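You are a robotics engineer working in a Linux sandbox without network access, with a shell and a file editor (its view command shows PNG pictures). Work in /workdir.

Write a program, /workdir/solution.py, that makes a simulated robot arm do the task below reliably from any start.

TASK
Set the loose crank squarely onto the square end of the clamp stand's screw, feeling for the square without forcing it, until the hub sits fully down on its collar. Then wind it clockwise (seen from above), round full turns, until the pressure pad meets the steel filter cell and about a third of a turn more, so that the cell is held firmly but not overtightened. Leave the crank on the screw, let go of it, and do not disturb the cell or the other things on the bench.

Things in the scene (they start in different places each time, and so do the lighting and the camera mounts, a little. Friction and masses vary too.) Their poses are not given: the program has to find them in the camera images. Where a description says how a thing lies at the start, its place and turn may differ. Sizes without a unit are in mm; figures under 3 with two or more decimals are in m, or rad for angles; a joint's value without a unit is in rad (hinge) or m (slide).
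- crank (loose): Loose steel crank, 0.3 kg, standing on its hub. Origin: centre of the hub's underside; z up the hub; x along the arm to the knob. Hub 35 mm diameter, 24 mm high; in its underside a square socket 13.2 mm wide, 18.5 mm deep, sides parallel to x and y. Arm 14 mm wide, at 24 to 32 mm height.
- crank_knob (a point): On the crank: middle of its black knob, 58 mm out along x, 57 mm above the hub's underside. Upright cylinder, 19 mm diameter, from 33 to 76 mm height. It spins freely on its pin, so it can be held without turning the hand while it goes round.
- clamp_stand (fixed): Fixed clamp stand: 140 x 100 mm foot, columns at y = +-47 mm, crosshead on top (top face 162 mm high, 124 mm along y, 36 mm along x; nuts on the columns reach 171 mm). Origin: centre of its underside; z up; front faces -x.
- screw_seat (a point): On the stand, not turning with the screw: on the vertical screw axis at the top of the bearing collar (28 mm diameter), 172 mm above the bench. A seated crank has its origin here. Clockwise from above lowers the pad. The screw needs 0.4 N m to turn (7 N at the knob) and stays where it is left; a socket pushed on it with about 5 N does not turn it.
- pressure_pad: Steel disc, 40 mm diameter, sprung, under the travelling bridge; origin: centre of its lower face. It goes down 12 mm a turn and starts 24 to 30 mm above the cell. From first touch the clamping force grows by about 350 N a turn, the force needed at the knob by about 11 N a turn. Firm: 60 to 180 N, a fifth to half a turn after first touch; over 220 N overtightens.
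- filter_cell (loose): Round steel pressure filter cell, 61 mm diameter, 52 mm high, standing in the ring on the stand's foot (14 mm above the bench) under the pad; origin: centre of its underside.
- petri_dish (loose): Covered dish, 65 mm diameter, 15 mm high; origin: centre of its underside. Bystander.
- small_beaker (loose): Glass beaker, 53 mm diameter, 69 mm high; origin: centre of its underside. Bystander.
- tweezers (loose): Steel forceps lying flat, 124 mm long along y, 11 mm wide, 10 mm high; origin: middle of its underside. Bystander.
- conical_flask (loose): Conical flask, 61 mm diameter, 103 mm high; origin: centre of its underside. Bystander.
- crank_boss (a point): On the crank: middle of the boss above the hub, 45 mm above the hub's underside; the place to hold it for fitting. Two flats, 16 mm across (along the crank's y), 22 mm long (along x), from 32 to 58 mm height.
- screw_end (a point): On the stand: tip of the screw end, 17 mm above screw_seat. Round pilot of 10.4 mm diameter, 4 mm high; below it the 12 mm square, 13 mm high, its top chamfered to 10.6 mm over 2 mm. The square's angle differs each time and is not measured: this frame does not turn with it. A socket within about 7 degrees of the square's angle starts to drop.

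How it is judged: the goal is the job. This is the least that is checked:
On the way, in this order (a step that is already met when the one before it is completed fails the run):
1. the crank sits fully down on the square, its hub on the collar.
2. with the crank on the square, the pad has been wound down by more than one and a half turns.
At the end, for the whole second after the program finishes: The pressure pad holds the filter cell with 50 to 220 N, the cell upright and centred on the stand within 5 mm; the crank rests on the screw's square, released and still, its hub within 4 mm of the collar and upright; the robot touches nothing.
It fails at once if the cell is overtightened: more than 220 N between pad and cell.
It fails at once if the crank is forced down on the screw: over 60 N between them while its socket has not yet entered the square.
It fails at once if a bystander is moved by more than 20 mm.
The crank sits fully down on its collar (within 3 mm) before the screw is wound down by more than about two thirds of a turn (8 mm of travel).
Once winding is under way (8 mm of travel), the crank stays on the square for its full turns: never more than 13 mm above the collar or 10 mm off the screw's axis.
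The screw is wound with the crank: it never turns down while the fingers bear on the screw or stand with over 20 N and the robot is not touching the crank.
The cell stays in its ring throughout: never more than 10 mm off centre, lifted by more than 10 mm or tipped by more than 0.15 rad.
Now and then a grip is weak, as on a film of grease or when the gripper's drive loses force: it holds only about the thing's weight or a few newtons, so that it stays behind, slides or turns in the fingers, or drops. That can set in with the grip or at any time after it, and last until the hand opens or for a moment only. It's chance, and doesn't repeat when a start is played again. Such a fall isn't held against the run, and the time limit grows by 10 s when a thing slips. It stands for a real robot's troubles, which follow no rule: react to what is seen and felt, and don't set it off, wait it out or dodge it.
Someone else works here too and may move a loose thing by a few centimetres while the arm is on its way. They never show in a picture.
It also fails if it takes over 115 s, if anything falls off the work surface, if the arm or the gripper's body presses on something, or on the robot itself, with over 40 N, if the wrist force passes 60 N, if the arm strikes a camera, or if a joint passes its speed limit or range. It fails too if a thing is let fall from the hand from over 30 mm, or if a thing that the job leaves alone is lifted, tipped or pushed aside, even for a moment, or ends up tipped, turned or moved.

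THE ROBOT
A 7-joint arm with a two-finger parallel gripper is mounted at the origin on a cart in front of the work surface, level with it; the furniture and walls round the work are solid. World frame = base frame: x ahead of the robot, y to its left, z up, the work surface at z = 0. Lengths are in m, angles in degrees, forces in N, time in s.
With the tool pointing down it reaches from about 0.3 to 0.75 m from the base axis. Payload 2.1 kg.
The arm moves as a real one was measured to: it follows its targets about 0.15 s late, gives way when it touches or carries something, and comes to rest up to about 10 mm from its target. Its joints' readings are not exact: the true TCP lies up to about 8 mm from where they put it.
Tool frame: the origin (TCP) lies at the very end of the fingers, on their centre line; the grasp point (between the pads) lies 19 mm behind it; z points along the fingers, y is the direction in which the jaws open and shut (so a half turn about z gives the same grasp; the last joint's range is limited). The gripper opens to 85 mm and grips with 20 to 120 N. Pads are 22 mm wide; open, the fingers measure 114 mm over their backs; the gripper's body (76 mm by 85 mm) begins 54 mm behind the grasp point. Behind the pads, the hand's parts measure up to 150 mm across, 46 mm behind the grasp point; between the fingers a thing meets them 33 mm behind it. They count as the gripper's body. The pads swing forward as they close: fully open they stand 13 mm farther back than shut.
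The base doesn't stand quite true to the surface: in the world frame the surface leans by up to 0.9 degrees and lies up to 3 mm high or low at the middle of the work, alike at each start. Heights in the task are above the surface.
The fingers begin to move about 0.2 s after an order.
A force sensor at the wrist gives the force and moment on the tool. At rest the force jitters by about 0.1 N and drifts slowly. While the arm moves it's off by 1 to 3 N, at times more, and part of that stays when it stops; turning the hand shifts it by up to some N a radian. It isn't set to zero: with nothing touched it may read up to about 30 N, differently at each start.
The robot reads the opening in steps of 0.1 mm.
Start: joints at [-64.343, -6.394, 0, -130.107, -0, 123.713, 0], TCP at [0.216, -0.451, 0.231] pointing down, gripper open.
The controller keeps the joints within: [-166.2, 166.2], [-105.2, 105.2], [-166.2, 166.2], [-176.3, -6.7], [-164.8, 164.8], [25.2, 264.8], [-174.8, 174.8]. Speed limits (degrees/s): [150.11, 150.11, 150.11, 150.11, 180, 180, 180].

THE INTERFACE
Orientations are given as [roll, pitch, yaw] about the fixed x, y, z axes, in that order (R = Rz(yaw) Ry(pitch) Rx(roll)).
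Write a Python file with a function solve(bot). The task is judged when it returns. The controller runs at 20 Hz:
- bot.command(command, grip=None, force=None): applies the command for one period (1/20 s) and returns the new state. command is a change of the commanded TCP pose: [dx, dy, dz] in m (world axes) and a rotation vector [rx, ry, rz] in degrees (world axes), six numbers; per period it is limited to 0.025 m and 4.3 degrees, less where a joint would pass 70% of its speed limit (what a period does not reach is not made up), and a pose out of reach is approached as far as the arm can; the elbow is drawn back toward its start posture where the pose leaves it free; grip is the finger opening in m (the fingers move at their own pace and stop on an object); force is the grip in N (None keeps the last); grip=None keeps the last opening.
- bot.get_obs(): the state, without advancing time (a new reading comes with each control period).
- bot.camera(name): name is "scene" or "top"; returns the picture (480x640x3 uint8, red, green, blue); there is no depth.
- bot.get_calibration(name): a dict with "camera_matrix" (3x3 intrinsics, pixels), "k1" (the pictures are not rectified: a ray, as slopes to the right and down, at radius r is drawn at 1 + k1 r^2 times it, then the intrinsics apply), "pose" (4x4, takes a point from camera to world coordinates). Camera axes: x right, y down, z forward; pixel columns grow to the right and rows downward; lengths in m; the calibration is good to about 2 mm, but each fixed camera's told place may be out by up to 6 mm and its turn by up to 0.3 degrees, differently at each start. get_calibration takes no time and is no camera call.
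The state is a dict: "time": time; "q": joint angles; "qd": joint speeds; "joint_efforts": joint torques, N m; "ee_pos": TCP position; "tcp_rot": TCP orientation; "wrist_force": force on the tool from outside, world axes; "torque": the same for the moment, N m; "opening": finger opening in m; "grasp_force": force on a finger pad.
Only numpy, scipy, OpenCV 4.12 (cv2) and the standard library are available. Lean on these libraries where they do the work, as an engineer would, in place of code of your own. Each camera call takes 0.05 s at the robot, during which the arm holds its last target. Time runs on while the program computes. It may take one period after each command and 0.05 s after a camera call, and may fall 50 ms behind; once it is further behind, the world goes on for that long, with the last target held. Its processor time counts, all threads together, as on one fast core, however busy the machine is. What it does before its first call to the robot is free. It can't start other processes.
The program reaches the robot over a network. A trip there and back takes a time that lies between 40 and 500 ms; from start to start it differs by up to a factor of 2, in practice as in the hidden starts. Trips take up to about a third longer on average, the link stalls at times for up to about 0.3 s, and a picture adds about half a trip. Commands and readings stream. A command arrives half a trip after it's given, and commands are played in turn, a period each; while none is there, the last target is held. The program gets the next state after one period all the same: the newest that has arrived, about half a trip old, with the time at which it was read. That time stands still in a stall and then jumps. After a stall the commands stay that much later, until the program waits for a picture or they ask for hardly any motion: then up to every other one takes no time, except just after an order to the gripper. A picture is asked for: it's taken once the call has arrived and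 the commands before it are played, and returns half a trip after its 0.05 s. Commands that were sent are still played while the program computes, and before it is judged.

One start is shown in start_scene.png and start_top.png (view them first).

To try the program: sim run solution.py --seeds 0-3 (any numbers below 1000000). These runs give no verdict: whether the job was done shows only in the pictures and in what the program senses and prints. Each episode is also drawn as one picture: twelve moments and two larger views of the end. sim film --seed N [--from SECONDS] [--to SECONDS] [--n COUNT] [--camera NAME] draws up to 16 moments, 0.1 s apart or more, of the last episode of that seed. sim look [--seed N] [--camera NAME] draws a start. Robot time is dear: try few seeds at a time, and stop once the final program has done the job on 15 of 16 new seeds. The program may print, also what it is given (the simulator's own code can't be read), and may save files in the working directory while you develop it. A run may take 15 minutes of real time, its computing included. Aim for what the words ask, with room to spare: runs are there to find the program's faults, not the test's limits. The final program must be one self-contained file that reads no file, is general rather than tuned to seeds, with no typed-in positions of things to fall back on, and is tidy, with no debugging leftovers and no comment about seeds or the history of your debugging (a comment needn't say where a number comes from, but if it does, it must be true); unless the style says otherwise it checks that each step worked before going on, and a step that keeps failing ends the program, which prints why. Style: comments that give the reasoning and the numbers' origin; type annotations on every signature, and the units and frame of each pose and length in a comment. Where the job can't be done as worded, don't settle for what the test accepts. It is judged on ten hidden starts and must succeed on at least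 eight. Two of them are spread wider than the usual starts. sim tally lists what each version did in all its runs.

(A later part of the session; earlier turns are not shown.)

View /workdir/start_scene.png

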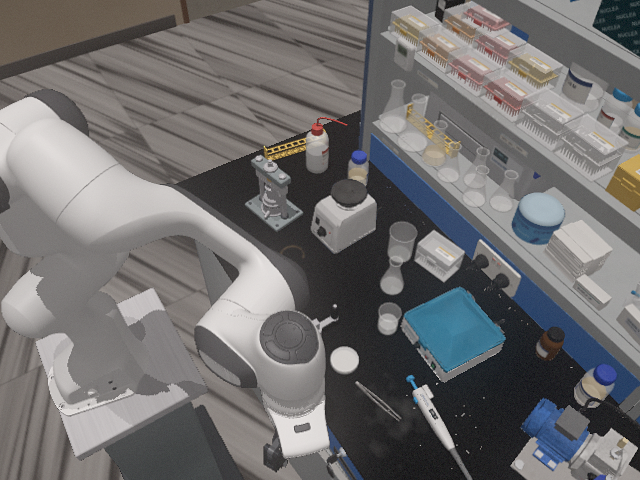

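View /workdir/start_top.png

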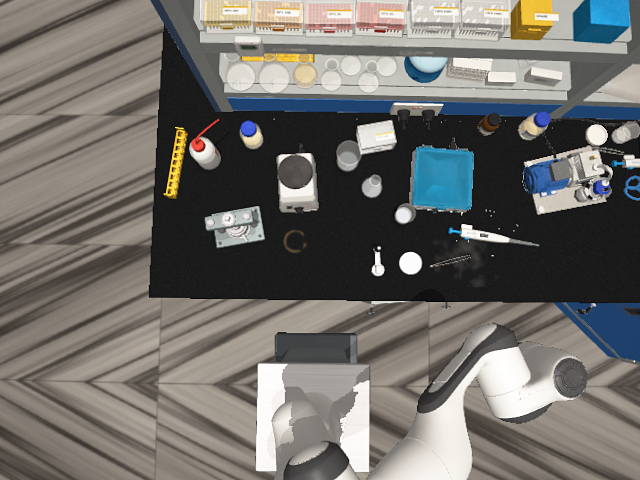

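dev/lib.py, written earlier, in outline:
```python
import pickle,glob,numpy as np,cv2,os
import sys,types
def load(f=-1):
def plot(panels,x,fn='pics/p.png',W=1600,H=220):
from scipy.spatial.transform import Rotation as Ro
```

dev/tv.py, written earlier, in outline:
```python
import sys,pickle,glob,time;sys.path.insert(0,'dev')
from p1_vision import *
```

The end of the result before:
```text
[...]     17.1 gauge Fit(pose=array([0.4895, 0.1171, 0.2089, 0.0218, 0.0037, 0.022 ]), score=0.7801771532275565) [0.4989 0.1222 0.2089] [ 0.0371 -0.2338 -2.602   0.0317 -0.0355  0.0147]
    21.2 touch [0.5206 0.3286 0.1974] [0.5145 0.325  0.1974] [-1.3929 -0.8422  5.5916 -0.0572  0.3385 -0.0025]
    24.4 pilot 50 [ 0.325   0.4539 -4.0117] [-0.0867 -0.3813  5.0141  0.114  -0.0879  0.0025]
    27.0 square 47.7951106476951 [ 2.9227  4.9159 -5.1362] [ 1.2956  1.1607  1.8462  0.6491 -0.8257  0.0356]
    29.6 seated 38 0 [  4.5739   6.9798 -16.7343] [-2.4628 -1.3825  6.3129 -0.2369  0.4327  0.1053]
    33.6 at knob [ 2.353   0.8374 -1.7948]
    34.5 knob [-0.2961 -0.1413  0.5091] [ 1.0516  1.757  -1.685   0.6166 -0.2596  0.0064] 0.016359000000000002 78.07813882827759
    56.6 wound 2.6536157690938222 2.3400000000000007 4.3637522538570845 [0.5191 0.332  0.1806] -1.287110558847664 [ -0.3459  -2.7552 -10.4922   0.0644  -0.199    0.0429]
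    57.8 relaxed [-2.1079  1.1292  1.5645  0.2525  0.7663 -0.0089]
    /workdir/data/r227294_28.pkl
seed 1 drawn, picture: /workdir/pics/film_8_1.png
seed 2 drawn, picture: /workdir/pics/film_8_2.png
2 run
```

```bash
cd /workdir; cat > dev/a4.py <<'E'
import sys;sys.path.insert(0,'dev')
from lib import *
from tv import *
ims=[];pan=[]
for f in sys.argv[1:]:
    d=load(f)
    for k,a in d['notes']:
        if a[0]=='gauge':
            p=[p for p in d['pics'] if p[1]<=k][-1];v=View(p[3],d['cal']['scene']);o=p[2];at=a[1].pose
            R=Ro.from_euler('xyz',o['tcp_rot'],degrees=True).as_matrix()
            best=[]
            for sg in(1,-1):
                T=R@np.diag([sg,-sg,-1.]);best.append((fit_model(v,lambda a:(CRANK,a[:3],T),at[:3],np.array([.0007,.0007,0]),1).score,sg,T))
            _,sg,T=max(best,key=lambda b:b[0]);side=np.sign((v.place-at[:3])@T[:,1]);x,z=at[4:]*1000
            finger = [[box(x, side * 11, 22, 7, z, z + 37, 2)], [box(x, side * 17, 14.5, 6, z + 1, z + 37, 3)],[box(x, side * 18, 36, 24, z + 37, z + 48, 3)]]
            ims.append(np.vstack([overlay(v,CRANK+finger,np.r_[at[:3],0],T@rot_y(at[3]),Z=12,size=450),overlay(v,[[disc(0,0,.1,0,.1,0),disc(58,0,.1,78,79,0),disc(-17,0,.1,0,.1,0),disc(69,0,.1,24,25,0)]],np.r_[at[:3],0],T,Z=12,size=450)]))
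        if a[0]=='wound':
            k0=[kk for kk,b in d['notes'] if b[0]=='knob'][-1];ax,st,z=a[4:7]
            R=Ro.from_euler('xyz',d['tcp_rot'][k0:k],degrees=True).as_matrix();P=d['ee_pos'][k0:k]-.016*R[:,:,2]-ax
            an=np.unwrap(np.arctan2(P[:,1],P[:,0]));u=(an[0]-an)/2/np.pi;F=d['wrist_force'][k0:k]-z[:3];M=d['torque'][k0:k]-z[3:]
            ft=-F[:,0]*np.sin(an)+F[:,1]*np.cos(an);fr=F[:,0]*np.cos(an)+F[:,1]*np.sin(an);mt=(M[:,1]*np.sin(an)+M[:,0]*np.cos(an))/.255
            plot([('ft mt',np.c_[ft,mt]),('fr fz',np.c_[fr,F[:,2]]),('r z',np.c_[np.hypot(P[:,0],P[:,1]),P[:,2]]*1000)],u,H=200);pan.append(cv2.imread('pics/p.png'))
cv2.imwrite('pics/c.png',np.hstack(ims))
if pan:cv2.imwrite('pics/p.png',np.vstack(pan))
E
python3 dev/a4.py data/r227277_111.pkl data/r227294_28.pkl
```

View /workdir/pics/c.png

View /workdir/pics/p.png

View /workdir/pics/film_8_2.png

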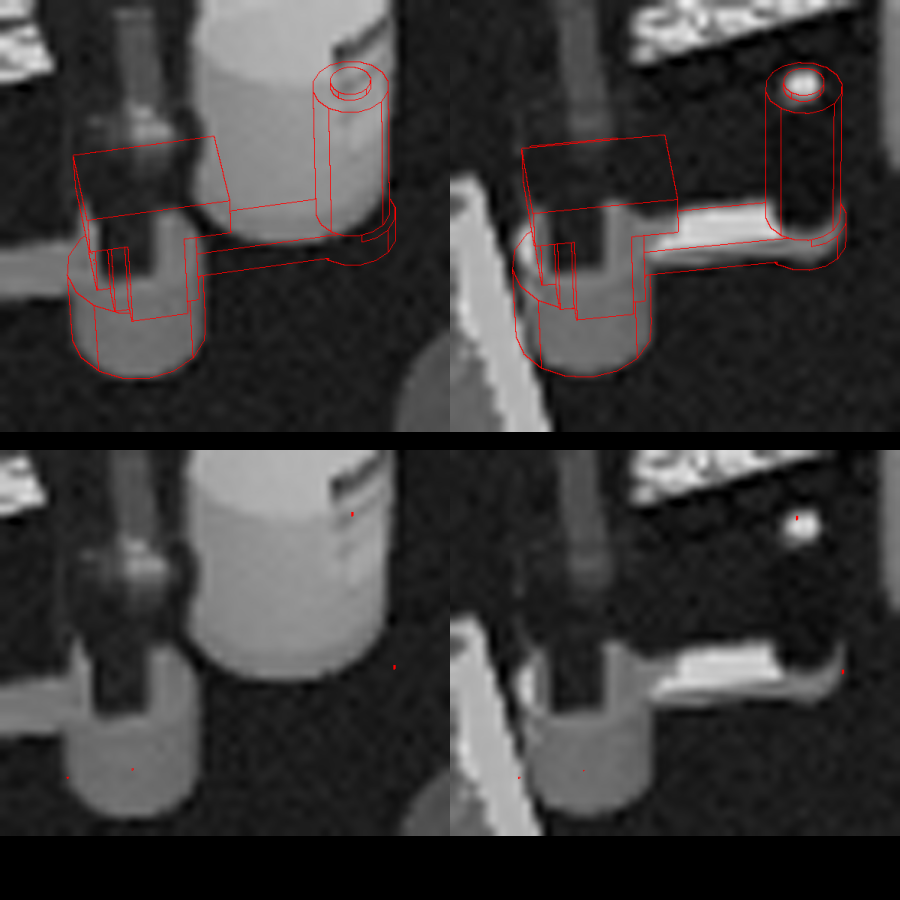

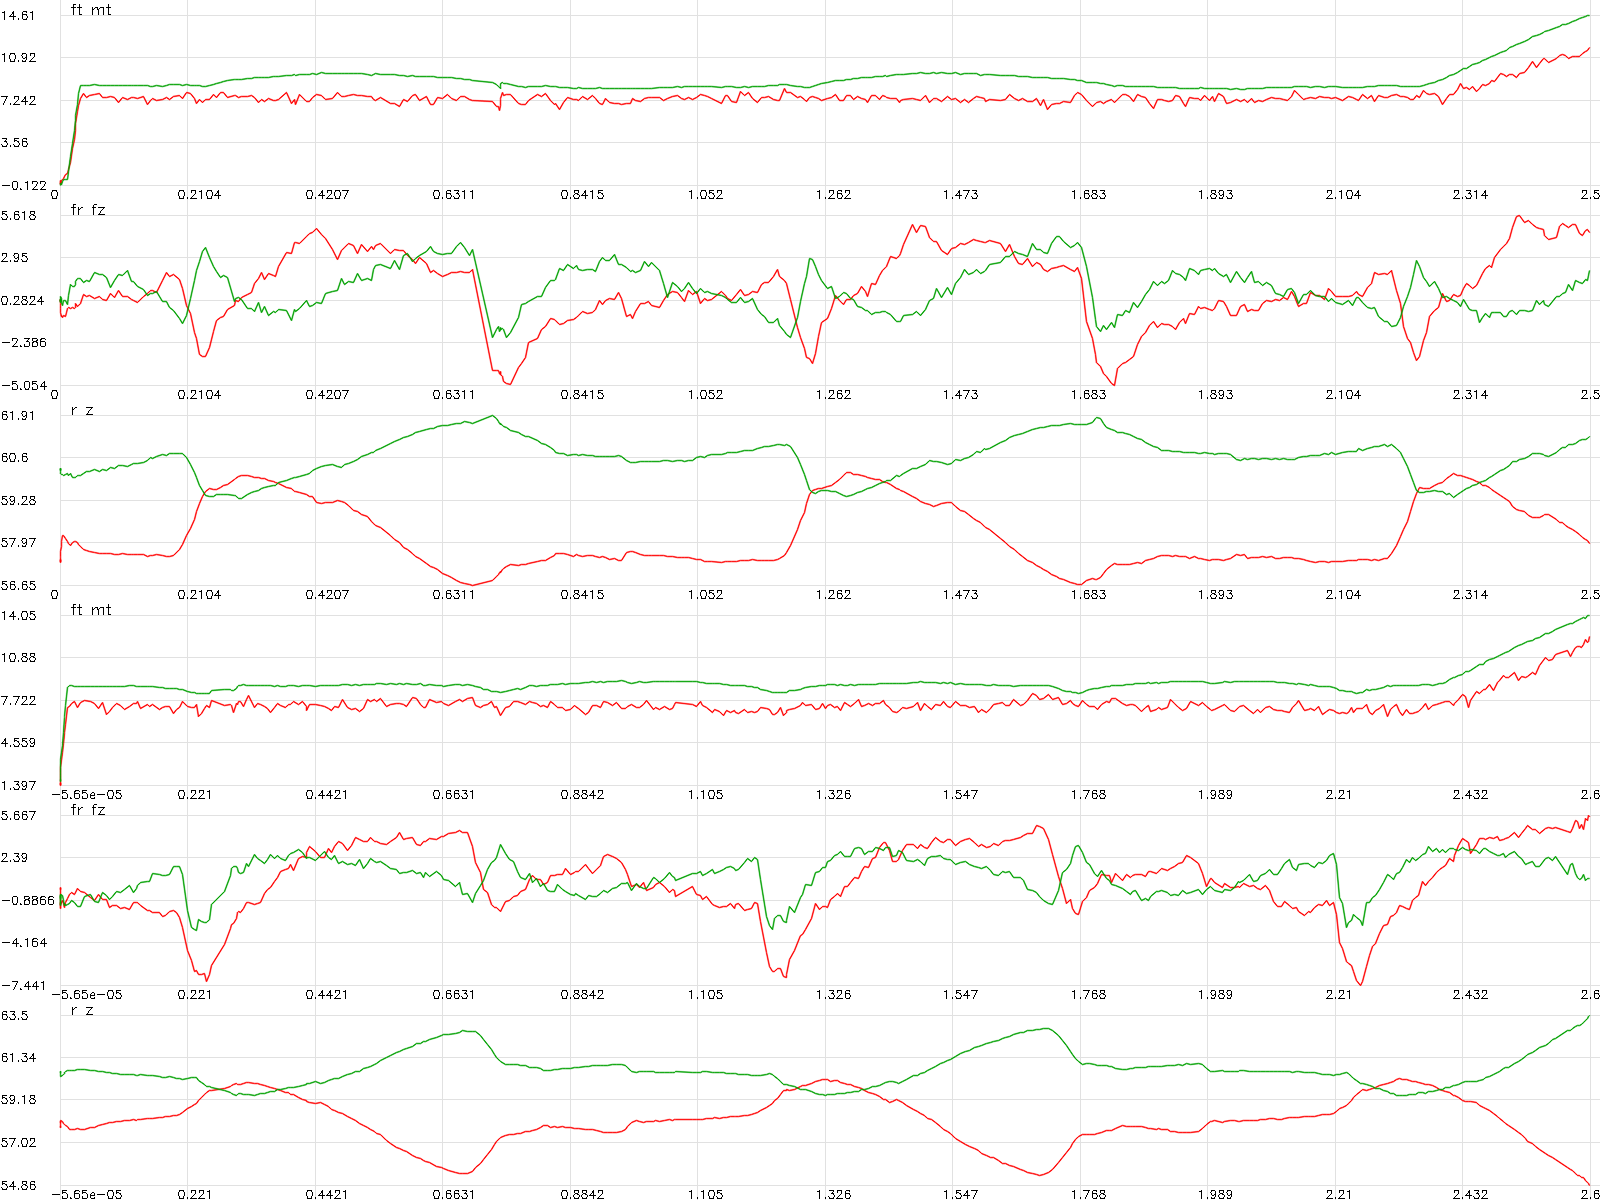

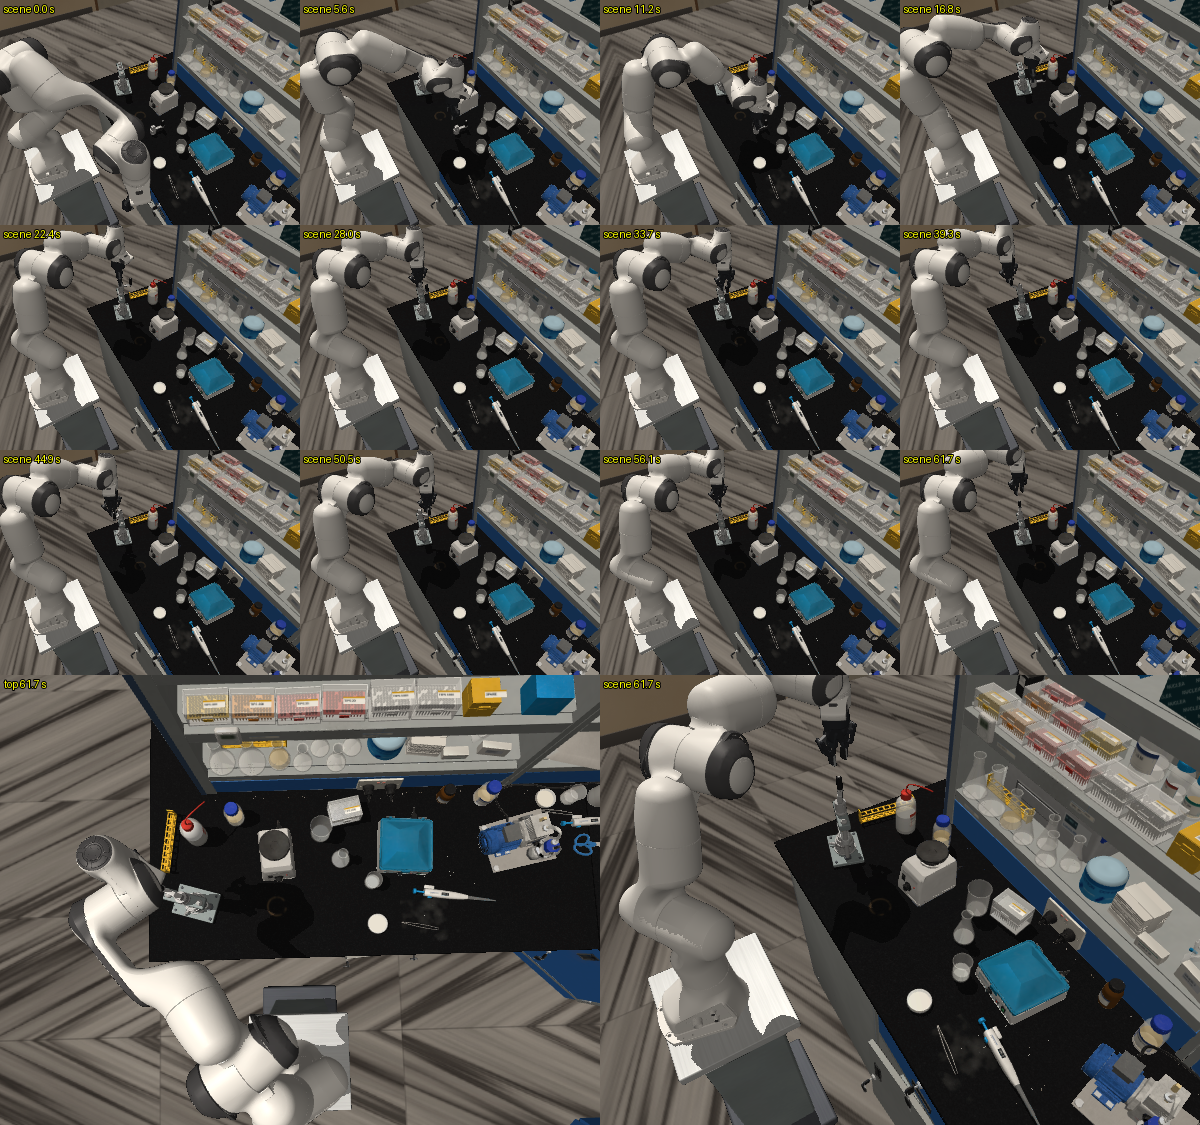

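```bash
cd /workdir; cat > dev/a5.py <<'E'
import sys;sys.path.insert(0,'dev')
from lib import *
from tv import *
ims=[]
for f,sg in [('data/r227277_111.pkl',-1),('data/r226930_111.pkl',-1),('data/r227294_28.pkl',1),('data/r226923_28.pkl',1)]:
    d=load(f)
    for k,a in d['notes']:
        if a[0]=='gauge':
            p=[p for p in d['pics'] if p[1]<=k][-1];v=View(p[3],d['cal']['scene']);o=p[2];at=a[1].pose
            T=Ro.from_euler('xyz',o['tcp_rot'],degrees=True).as_matrix()@np.diag([sg,-sg,-1.]);side=np.sign((v.place-at[:3])@T[:,1])
            def model(at):
                x,z,w,z2=at[4:]*1000
                finger = [[box(x, side * 11, 22, 7, 25, 62, 2)], [box(x, side * 17, w, 6, z, 70, 3)],[box(x, side * 18, 36, 24, z2, 80, 3)]]
                return CRANK+finger,at[:3],T@rot_y(at[3])
            r=fit_model(v,model,np.r_[at[:3],0,0,.040,.0145,.066],np.array([.0007,.0007,0,.015,.001,.001,.001,.001]),15)
            print(r.pose*1000,r.score,(r.pose-np.r_[at,0,0])[:2]*1000)
            s,o_,t=model(r.pose);ims.append(overlay(v,s,np.r_[o_,0],t,Z=12,size=450))
cv2.imwrite('pics/c.png',np.vstack([np.hstack(ims[:4]),np.hstack(ims[4:])]))
E
python3 dev/a5.py
```

View /workdir/pics/c.png

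```text
[558.808  92.637 209.043 -13.638   4.432  39.132  13.223  70.538] 0.7284811833033795 [-0.239  0.037]
[558.88   92.783 209.068  -8.953   4.253  39.196  13.224  70.604] 0.7109227890590595 [-0.237  0.174]
[556.081 103.378 207.498 -37.694   5.122  39.259  12.978  71.043] 0.7391431007899351 [0.077 0.197]
[559.529 101.81  207.504 -20.577   4.867  39.526  12.752  70.816] 0.7401077482780397 [ 0.324 -0.057]
[489.981 117.527 208.926   6.989  -2.366  39.428  12.321  65.197] 0.7560852559678383 [0.515 0.438]
[490.079 117.55  208.95    6.317  -2.314  39.391  12.448  65.282] 0.7457742769146531 [0.692 0.254]
[490.443 123.885 209.536 -17.016  -2.65   39.52   12.897  65.68 ] 0.735373462666304 [ 0.329 -0.461]
[478.631 119.319 209.626   9.587  -1.882  39.148  13.058  71.513] 0.7968344108976879 [ 0.76  -0.476]
```

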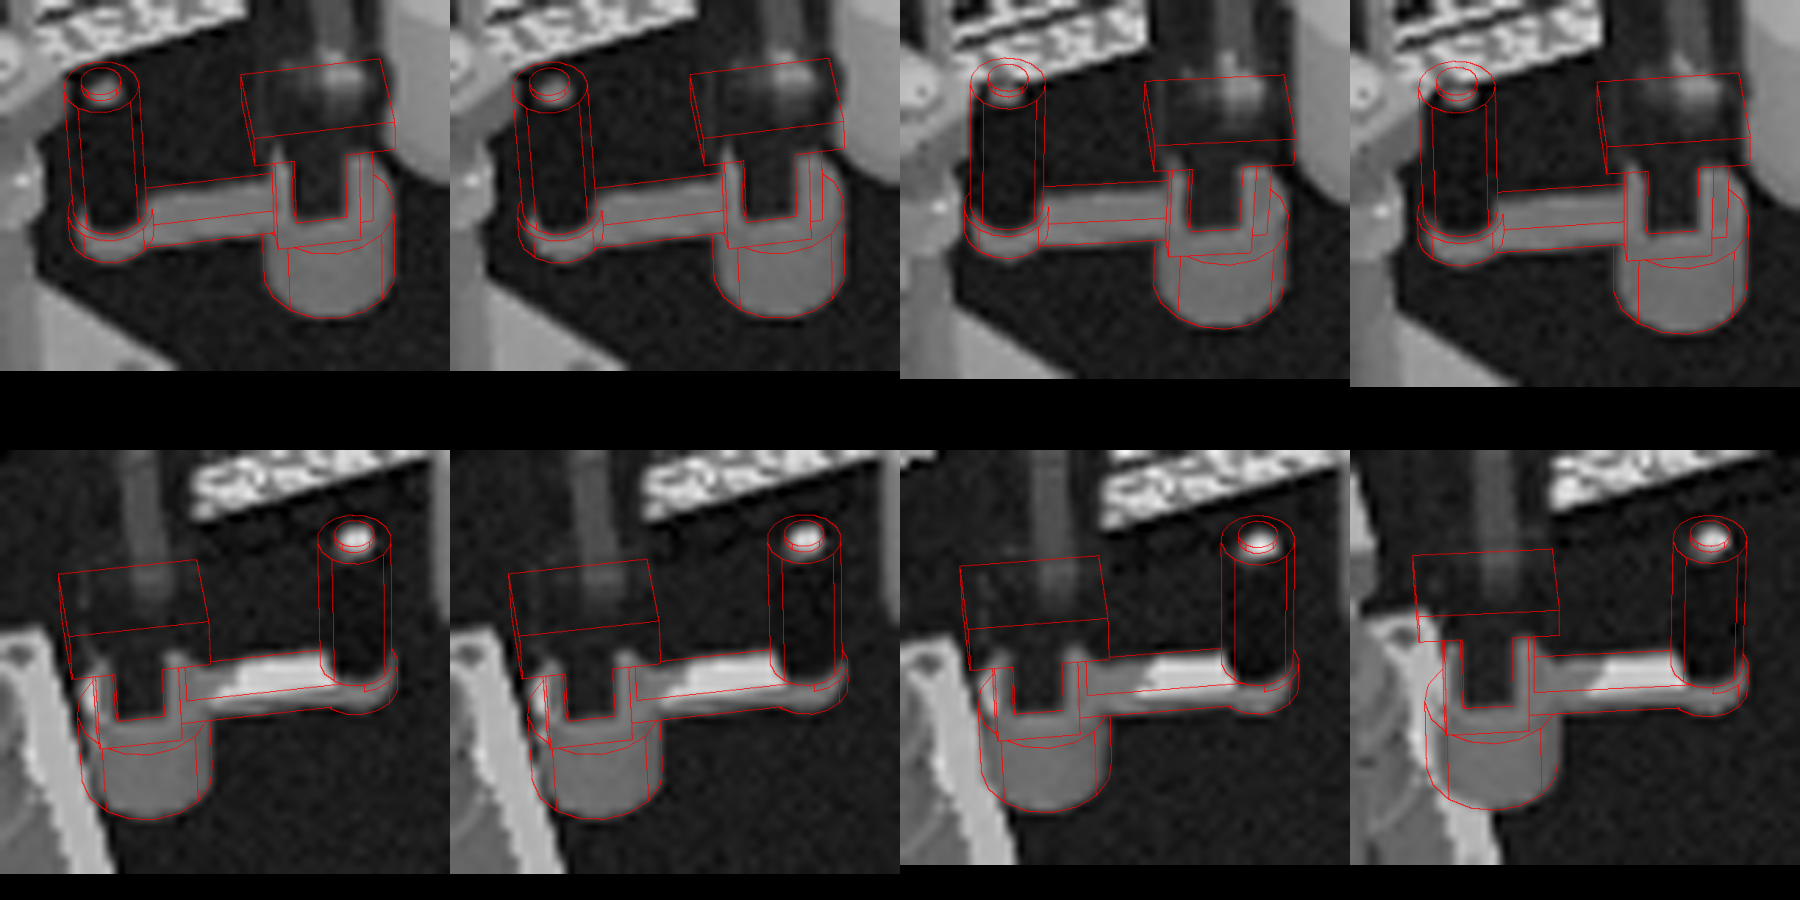

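```bash
cd /workdir; mkdir -p looks; for s in $(seq 100 219); do f=$(sim look --seed $s --camera top | awk '{print $2}'); mv $f looks/$s.png; done
cat > dev/tv3.py <<'E'
from tv import *
from multiprocessing import Pool
def one(s):
    im=cv2.imread(f'looks/{s}.png');v=View(im[...,::-1].copy(),d['top_cal'])
    c=find_on_bench(v,CRANK,np.radians(np.arange(0,360,15)),CRANK_SHADES)
    st=fit_shape(v,STAND,find_on_bench(v.halved(),STAND,np.radians(np.arange(-90,90,15)),STAND_SHADES).pose)
    u=v.project(c.pose[:3]+[0,0,.05]).round().astype(int);o=cv2.resize(im[u[1]-50:u[1]+50,u[0]-50:u[0]+50],None,fx=1.6,fy=1.6)
    P=np.array([[-.019,-.07,.1],[.019,-.07,.1],[.019,.07,.1],[-.019,.07,.1]])@rot_z(c.pose[3]).T+c.pose[:3]
    cv2.polylines(o,[((v.project(P)-u+50)*1.6).astype(np.int32)],True,(0,0,255));cv2.putText(o,str(s),(0,12),0,.4,(0,255,0))
    return o,np.r_[c.pose,c.score,st.pose,st.score]
R=Pool(4).map(one,range(100,220));A=np.array([r[1] for r in R]);print(A.min(0).round(3),A.max(0).round(3),np.sort(A[:,4])[:5],np.sort(A[:,9])[:5],np.argsort(A[:,4])[:5]+100,np.argsort(A[:,9])[:5]+100)
cv2.imwrite('pics/c.png',np.vstack([np.hstack([r[0] for r in R[i*12:i*12+12]]) for i in range(10)]))
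E
OPENBLAS_NUM_THREADS=1 python3 dev/tv3.py
```

View /workdir/pics/c.png

```text
[ 0.401 -0.247  0.    -0.08   0.85   0.401  0.12   0.    -0.339  0.705] [0.658 0.138 0.    6.038 0.969 0.65  0.414 0.    0.356 0.898] [0.84999601 0.87997135 0.88248419 0.89463885 0.8957343 ] [0.70484464 0.72449506 0.74068746 0.742378   0.74335041] [112 212 151 146 207] [197 128 125 124 102]
```

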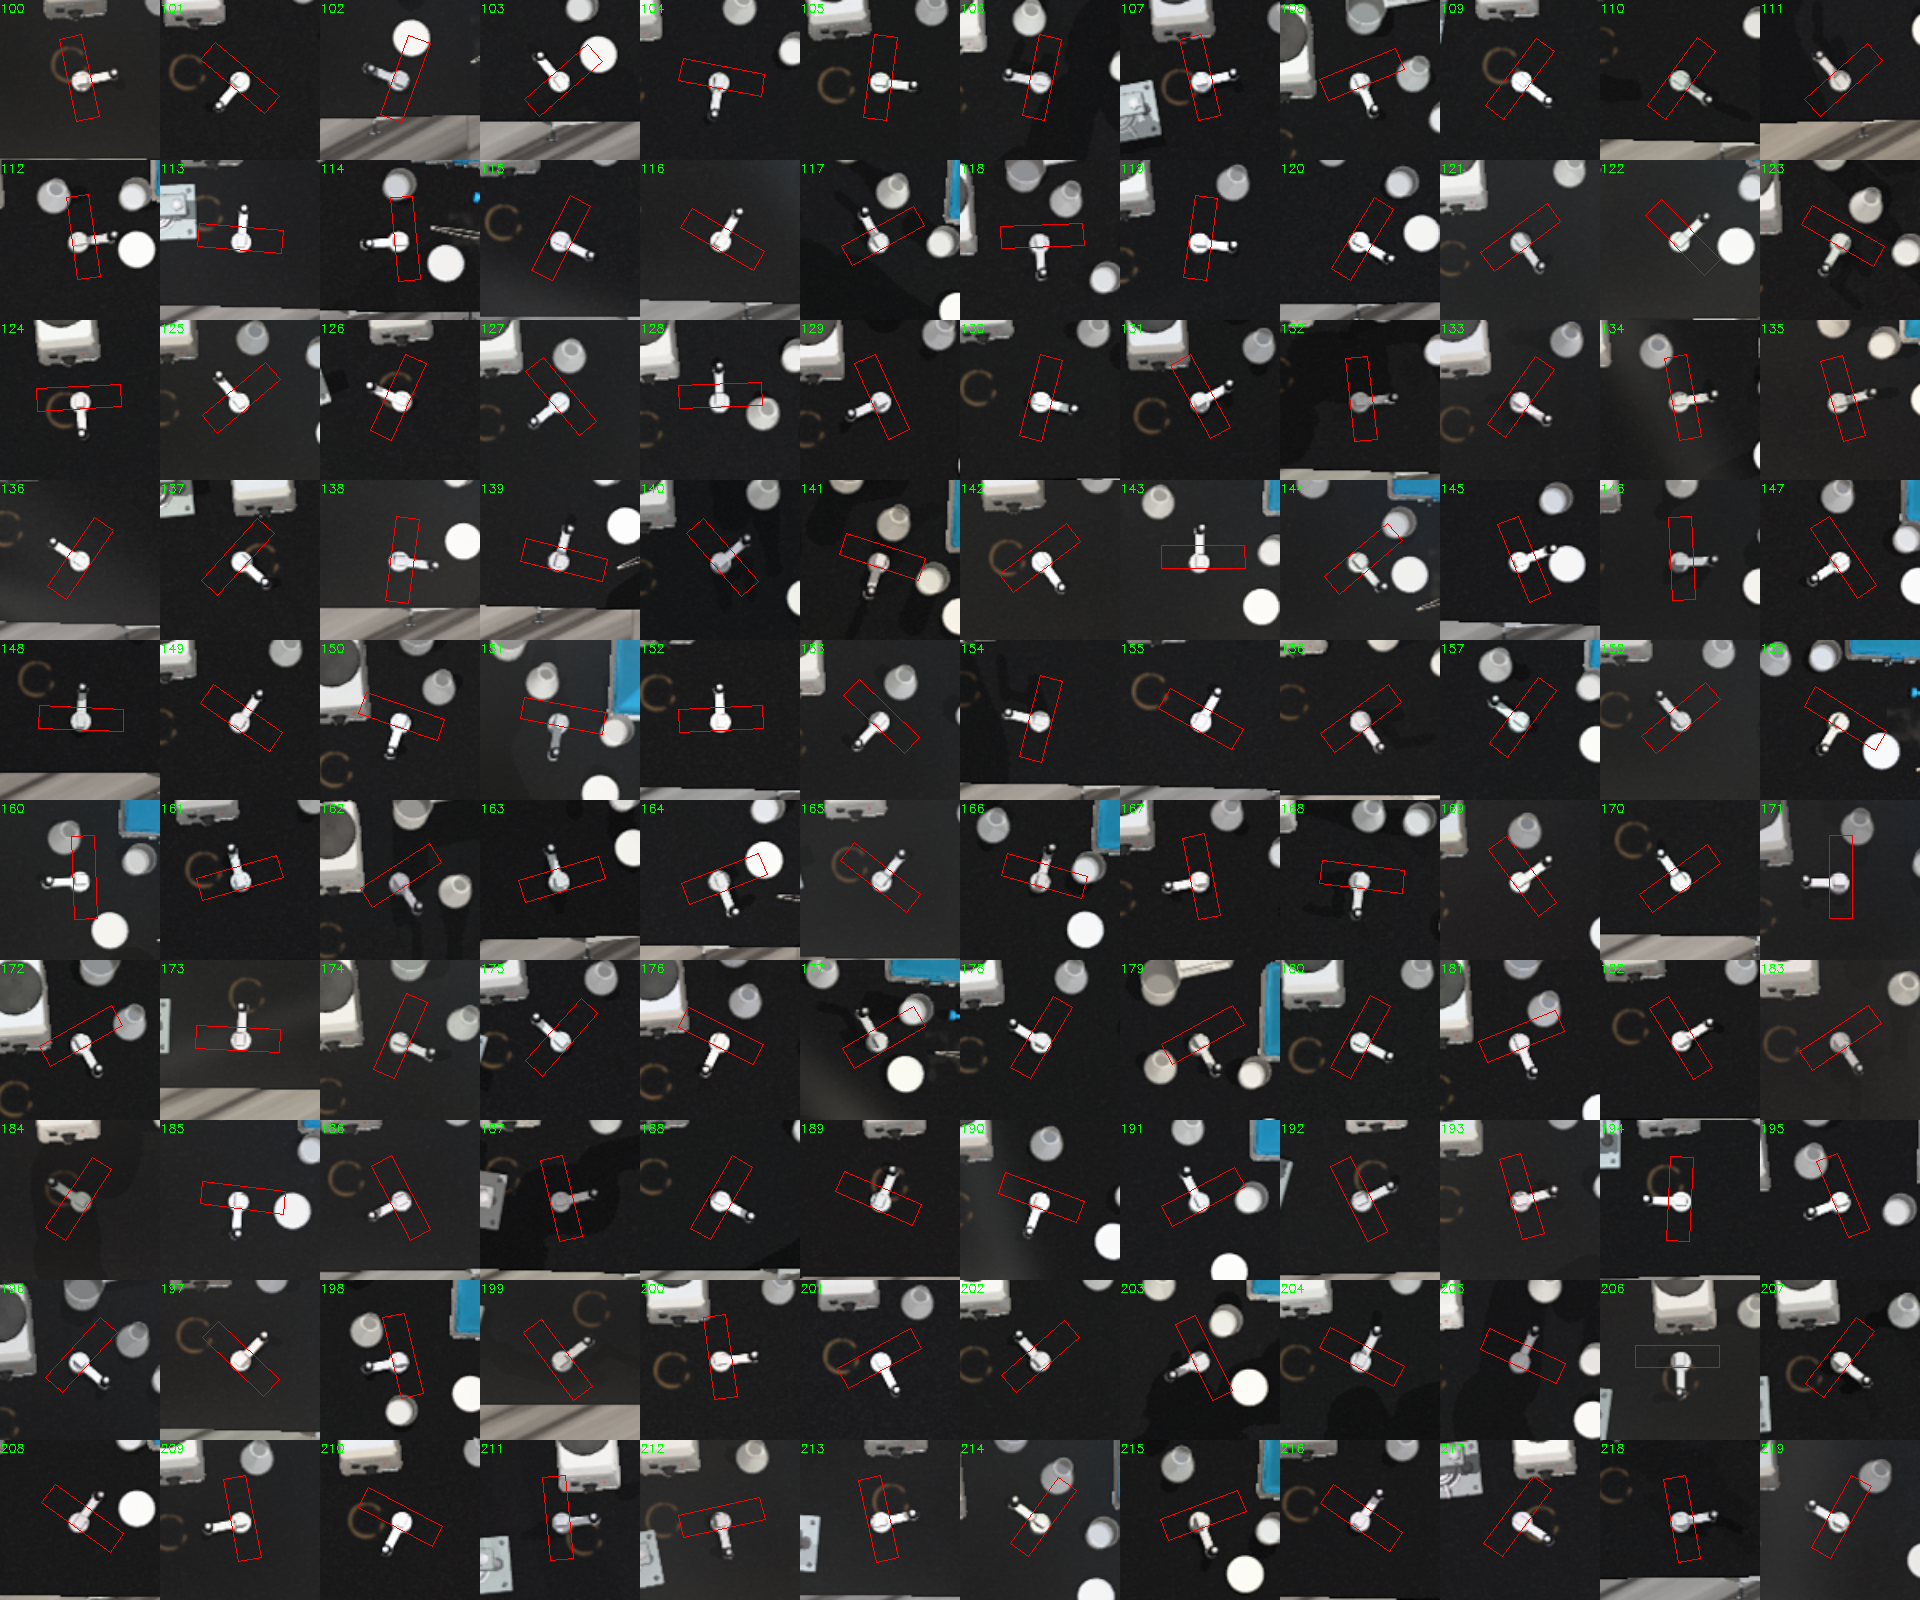

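```bash
cd /workdir; sed -n '/^def search/,$p' dev/p1_vision.py; cat dev/p2_arm.py; sim tally
```

```text
def search(view: View, shape: Shape, yaws: Array, shades: Array, centre: Array, reach: Array,
           attitude: Array = np.eye(3)) -> tuple[float, Array]:
    """Correlation and rough pose of the best match of a shape within `reach` (x, y) of `centre`.

    `attitude` holds the shape's axes at yaw 0 (world frame).
    """
    corners = centre + np.array([[-1, -1, 0], [1, -1, 0], [1, 1, 0], [-1, 1, 0]]) * np.r_[reach, 0]
    outline, middle = view.project(corners), view.project(centre)
    # Over a small patch of a level plane, pixels map to the world by a homography.
    to_world = cv2.getPerspectiveTransform(outline.astype(np.float32), corners[:, :2].astype(np.float32))
    allowed = np.zeros(view.grey.shape, np.uint8)
    cv2.fillConvexPoly(allowed, np.round(outline).astype(np.int32), 1)
    region = np.array(cv2.boundingRect(allowed))
    best = (-1.0, np.r_[centre, 0.0])
    if not allowed.any():
        return best
    pad = 150  # pixels; more than any template's size
    padded = cv2.copyMakeBorder(view.grey, pad, pad, pad, pad, cv2.BORDER_REPLICATE)
    for yaw in yaws:
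        window = window_round(view, shape, centre, rot_z(yaw) @ attitude, 3)
        labels = draw(view, shape, centre, rot_z(yaw) @ attitude, window, 3)
        size = (int(window[2]), int(window[3]))
        template = soften(cv2.resize(shades[labels], size, interpolation=cv2.INTER_AREA))
        mask = cv2.dilate(cv2.resize((labels > 0).astype(np.float32), size), np.ones((5, 5), np.uint8))
        start = region[:2] + window[:2] - np.round(middle).astype(int) + pad
        part = cut(padded, np.r_[start, region[2:] + size - 1])
        match = np.nan_to_num(cv2.matchTemplate(part, template, cv2.TM_CCOEFF_NORMED, mask=mask), posinf=0, neginf=0)
        _, value, _, spot = cv2.minMaxLoc(match, cut(allowed, region))
        if value > best[0]:
            pixel = region[:2] + spot + middle - np.round(middle)
            best = (value, np.r_[cv2.perspectiveTransform(pixel.reshape(1, 1, 2), to_world)[0, 0], centre[2], yaw])
    return best


def find_on_bench(view: View, shape: Shape, yaws: Array, shades: Array) -> Fit:
    """The best fit of a shape anywhere the arm can work.

    The search runs in tiles, as the parallax changes across the bench.
    """
    reach = np.array([0.25, 0.125])  # the tiles cover x 0.25 to 0.75, y -0.5 to 0.5
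    matches = [search(view, shape, yaws, shades, np.array([0.5, y, 0.0]), reach) for y in (-0.375, -0.125, 0.125, 0.375)]
    spacing, fits = yaws[1] - yaws[0], []
    for _, pose in sorted(matches, key=lambda match: -match[0])[:2]:
        _, pose = search(view, shape, pose[3] + spacing * np.linspace(-1, 1, 5), shades, pose[:3], np.full(2, 0.025))
        fits.append(fit_shape(view, shape, pose))
        if fits[-1].score > 0.75:  # other things on the bench score about 0.5 to 0.7
            break
    return max(fits, key=lambda fit: fit.score)


def shade_table(*materials: tuple[float, float]) -> Array:
    """Label-to-grey table for a black bench from each material's (top, side) greys."""
    return np.array([30] + [grey for top, side in materials for grey in (top, side, side, side, side)], np.float32)


# Typical greys in the pictures; the matching ignores gain and offset.
CRANK_SHADES = shade_table((220, 130), (25, 25))
STAND_SHADES = shade_table((170, 110), (190, 120), (170, 110), (200, 120), (200, 110))


def fit_screw_tip(view: View, stand: Array) -> Array:
    """The screw's tip (world frame by this camera) from the stand's rough pose.

    The stand's lean is left free, so that the foot cannot pull the tip aside on a bench that is not level.
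    """
    def model(at: Array) -> tuple[Shape, Array, Array]:
        turn = Rotation.from_rotvec([at[4], at[5], 0.0]).as_matrix() @ rot_z(at[3])
        return STAND, at[:3] - TIP_HEIGHT * turn[:, 2], turn

    start = np.r_[stand + [0, 0, TIP_HEIGHT, 0], 0, 0]
    return fit_model(view, model, start, np.array([0.0007, 0.0007, 0, 0.015, 0.005, 0.005]), rounds=5).pose[:3]


def fit_held_crank(view: View, hub: Array, turn: Array) -> Fit:
    """Measure the crank in the fingers, seen side-on.

    `hub` and `turn` are its expected origin and axes (world frame). The fit's parameters are the
    origin (x, y, z; z as given), the pitch it has turned by in the fingers, and the fingertips' x
    and z in the crank's frame.
    """
    side = np.sign((view.place - hub) @ turn[:, 1])

    def model(at: Array) -> tuple[Shape, Array, Array]:
        x, z = at[4:] * 1000
        # The near finger: its grey pad, then its black back and link (sizes from the pictures).
        finger = [[box(x, side * 11, 22, 7, z, z + 37, 2)], [box(x, side * 17, 14.5, 6, z + 1, z + 37, 3)],
                  [box(x, side * 18, 36, 24, z + 37, z + 48, 3)]]
        return CRANK + finger, at[:3], turn @ rot_y(at[3])

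    fits = []
    for pitch in np.radians([0, 20, 40]):  # a crank that slips sinks at its knob
        _, rough = search(view, CRANK, [0.0], CRANK_SHADES, hub, np.full(2, 0.03), turn @ rot_y(pitch))
        start = np.r_[rough[:3], pitch, 0.0, HUB_HEIGHT + 0.001]
        fits.append(fit_model(view, model, start, np.array([0.0007, 0.0007, 0, 0.015, 0.001, 0.001]), rounds=10))
        if fits[0].score > 0.7 and abs(fits[0].pose[3]) < 0.06:
            break
    return max(fits, key=lambda fit: fit.score)


# ------------------------------------------------------------------------------------------------
# Arm
# ------------------------------------------------------------------------------------------------

PERIOD = 0.05  # s
STIFFNESS = 1200.0  # N/m, of the arm along the vertical, measured by pressing on the stand
SIDE_STIFFNESS = 700.0  # N/m; it is stiffer while the joints stick, softer while they slide
SENSOR_LEVER = 0.27  # from the TCP up to the point the moment is read about, measured the same way
TOOL_DOWN = np.diag([1.0, -1.0, -1.0])  # tool axes in the world at yaw 0


class Arm:
    """Moves a chosen point of the downward-pointing hand.

    The arm is a soft spring with dry friction in its joints, so it stops millimetres short. `trim`
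    is what has to be added to the wanted pose to make up for that; it is learned from the readings.
    """

    def __init__(self, bot: Any) -> None:
        self.bot = bot
        self.state = bot.get_obs()
        self.recent = [self.state] * 20
        self.point = np.zeros(3)  # the point that is steered, tool frame
        self.goal = self.position()  # where that point is wanted, world frame
        self.past_goals = [self.goal.copy()] * 8  # the readings answer to the goal of about 0.4 s ago
        self.yaw = self.measured_yaw()  # wanted yaw of the hand, not wrapped
        self.pitch = 0.0  # wanted lean of the hand about its jaw axis
        self.trim = np.zeros(6)  # shift (m) and rotation vector (rad), world axes
        self.sent = (self.goal.copy(), self.wanted_axes())  # the controller's TCP target
        self.zero = np.zeros(6)  # wrist force and moment when nothing is touched
        self.watch: Callable[[], None] | None = None  # run after every period; may raise

    def axes(self) -> Array:
        """Measured tool axes in the world frame."""
        return Rotation.from_euler("xyz", self.state["tcp_rot"], degrees=True).as_matrix()

    def wanted_axes(self) -> Array:
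        """Wanted tool axes in the world frame."""
        return rot_z(self.yaw) @ rot_y(self.pitch) @ TOOL_DOWN

    def position(self) -> Array:
        """Measured place of the steered point, world frame."""
        return self.state["ee_pos"] + self.axes() @ self.point

    def measured_yaw(self) -> float:
        """Measured yaw of the hand."""
        return float(np.radians(self.state["tcp_rot"][2]))

    def wrench(self, periods: int = 2) -> Array:
        """Outside force (N) and moment (N m), world axes, averaged over the last periods."""
        return np.mean([np.r_[s["wrist_force"], s["torque"]] for s in self.recent[-periods:]], 0) - self.zero

    def fresh(self) -> bool:
        """False while the link stalls and the last reading is repeated."""
        return self.state["time"] > self.recent[-2]["time"]

    def tare(self) -> None:
        """Take the present load as zero."""
        self.zero = self.zero + self.wrench(5)

    def steer(self, point: Array) -> None:
        """Steer another point of the hand (tool frame) from now on, without moving."""
        shift = self.wanted_axes() @ (point - self.point)
        self.goal, self.past_goals = self.goal + shift, [goal + shift for goal in self.past_goals]
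        self.point = np.array(point, float)

    def step(self, extra: Array | float = 0.0, grip: float | None = None, force: float | None = None) -> None:
        """Send goal, trim and a passing `extra` shift (world frame) for one period."""
        axes = Rotation.from_rotvec(self.trim[3:]).as_matrix() @ self.wanted_axes()
        shift = self.goal + self.trim[:3] + extra - axes @ self.point - self.sent[0]
        turn = Rotation.from_matrix(axes @ self.sent[1].T).as_rotvec()
        # Stay inside the controller's limits, for what it cuts off would be lost to `sent`.
        shift *= min(1.0, 0.022 / max(np.linalg.norm(shift), 1e-9))
        turn *= min(1.0, 0.07 / max(np.linalg.norm(turn), 1e-9))
        self.sent = (self.sent[0] + shift, Rotation.from_rotvec(turn).as_matrix() @ self.sent[1])
        self.state = self.bot.command(np.r_[shift, np.degrees(turn)], grip, force)
        self.recent = self.recent[1:] + [self.state]
        self.past_goals = self.past_goals[1:] + [self.goal.copy()]
        if self.watch:
            self.watch()

    def learn(self, vertical: bool = True, gain: float = 1.0) -> None:
        """Integrate the pose error into the trim; a `gain` of 1/s is stable with a loop delay of 0.7 s."""
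        if not self.fresh():
            return
        turn = Rotation.from_matrix(self.wanted_axes() @ self.axes().T).as_rotvec()
        error = np.r_[self.past_goals[0] - self.position(), turn]
        error[2] *= vertical
        limit = np.array([0.015] * 3 + [0.04] * 3)
        self.trim = np.clip(self.trim + gain * PERIOD * np.clip(error, -limit / 2.5, limit / 2.5), -limit, limit)

    def hold(self, seconds: float, learn: bool = False) -> None:
        """Keep the goal for a while."""
        for _ in range(round(seconds / PERIOD)):
            self.step()
            if learn:
                self.learn()

    def move(self, goal: Array, yaw: float | None = None, pitch: float | None = None, speed: float = 0.2) -> None:
        """Go straight to `goal` (world frame), easing in and out, at a mean `speed` in m/s."""
        start = np.r_[self.goal, self.yaw, self.pitch]
        change = np.r_[goal, self.yaw if yaw is None else yaw, self.pitch if pitch is None else pitch] - start
        distance = float(np.linalg.norm(change[:3]))
        # At most 0.8 rad/s on average, and about 0.6 m/s^2 so that the soft arm does not swing.
        seconds = max(distance / speed, abs(change[3]) / 0.8, abs(change[4]) / 0.4, np.sqrt(8 * distance), 0.2)
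        for share in (1 - np.cos(np.linspace(0, np.pi, int(seconds / PERIOD) + 2)[1:])) / 2:
            now = start + share * change
            self.goal, self.yaw, self.pitch = now[:3], now[3], now[4]
            self.step()

    def lower(self, floor: float, speed: float, stop_force: float) -> bool:
        """Go down along the hand's axis to the height `floor`; True if an upward force stopped it first."""
        along = self.wanted_axes()[:, 2]
        while self.goal[2] > floor:
            if self.wrench()[2] > stop_force:
                return True
            self.goal = self.goal + along * speed * PERIOD
            self.step()
            self.learn(vertical=False)
        return False

    def press(self, force: float, rate: float = 0.012) -> None:
        """Shift the goal's height for one period, at up to `rate` m/s, toward an upward contact `force`."""
        if self.fresh():
            self.goal[2] += PERIOD * np.clip(1.2 * (self.wrench()[2] - force) / STIFFNESS, -rate, rate)

    def give_way(self) -> None:
        """Shift the goal sideways for one period, to take the side load off the steered point.

        The load is read from the moment, which is quieter than the force and shifts less as the hand turns.
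        """
        if self.fresh():
            moment = self.wrench()[3:]
            side_load = np.array([-moment[1], moment[0]]) / (SENSOR_LEVER + self.point[2])
            self.goal[:2] += PERIOD * np.clip(1.2 * side_load / SIDE_STIFFNESS, -0.008, 0.008)

    def ease(self, force: float) -> None:
        """After a touch, back off at once to about `force`."""
        self.rest()
        self.goal[2] += (self.wrench()[2] - force) / STIFFNESS

    def fingers(self, opening: float, force: float | None = None) -> None:
        """Order an opening (m) and wait until the fingers have reached it or stopped on something."""
        before = self.state["opening"]
        self.step(grip=opening, force=force)
        for _ in range(40):
            self.step()
            now = self.state["opening"]
            stopped = (abs(now - before) > 0.001 and self.state["time"] > self.recent[-3]["time"]
                       and abs(now - self.recent[-3]["opening"]) < 0.0003)
            if stopped or abs(now - opening) < 0.001:
                return

    def rest(self) -> None:
        """Wait until the readings show that the hand has arrived and stands still."""
        self.hold(0.35)
        for _ in range(30):
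            first, last = self.recent[-4], self.recent[-1]
            span = last["time"] - first["time"]
            if (span > 0.1 and np.linalg.norm(last["ee_pos"] - first["ee_pos"]) < 0.004 * span
                    and abs(last["qd"][6]) < 8):
                return
            self.step()

    def look(self, camera: str) -> View:
        """A picture, with the state brought up to date."""
        view = View(self.bot.camera(camera), self.bot.get_calibration(camera))
        self.step()
        return view
version 1, dev/grab.py: 2 runs, on seeds 0-1; peak wrist force 0 N, highest fall 0 mm, largest shift of a thing to be left alone 0 mm
version 2, dev/run.py: 1 runs, on seeds 0; peak wrist force 16 N, highest fall 0 mm, largest shift of a thing to be left alone 0 mm
version 3, dev/run.py: 1 runs, on seeds 0; peak wrist force 13 N, highest fall 0 mm, largest shift of a thing to be left alone 0 mm
version 4, dev/run.py: 2 runs, on seeds 1-2; peak wrist force 11 N, highest fall 0 mm, largest shift of a thing to be left alone 0 mm
version 5, dev/run.py: 2 runs, on seeds 1-2; peak wrist force 14 N, highest fall 0 mm, largest shift of a thing to be left alone 0 mm
The program as it stands hasn't run.
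```

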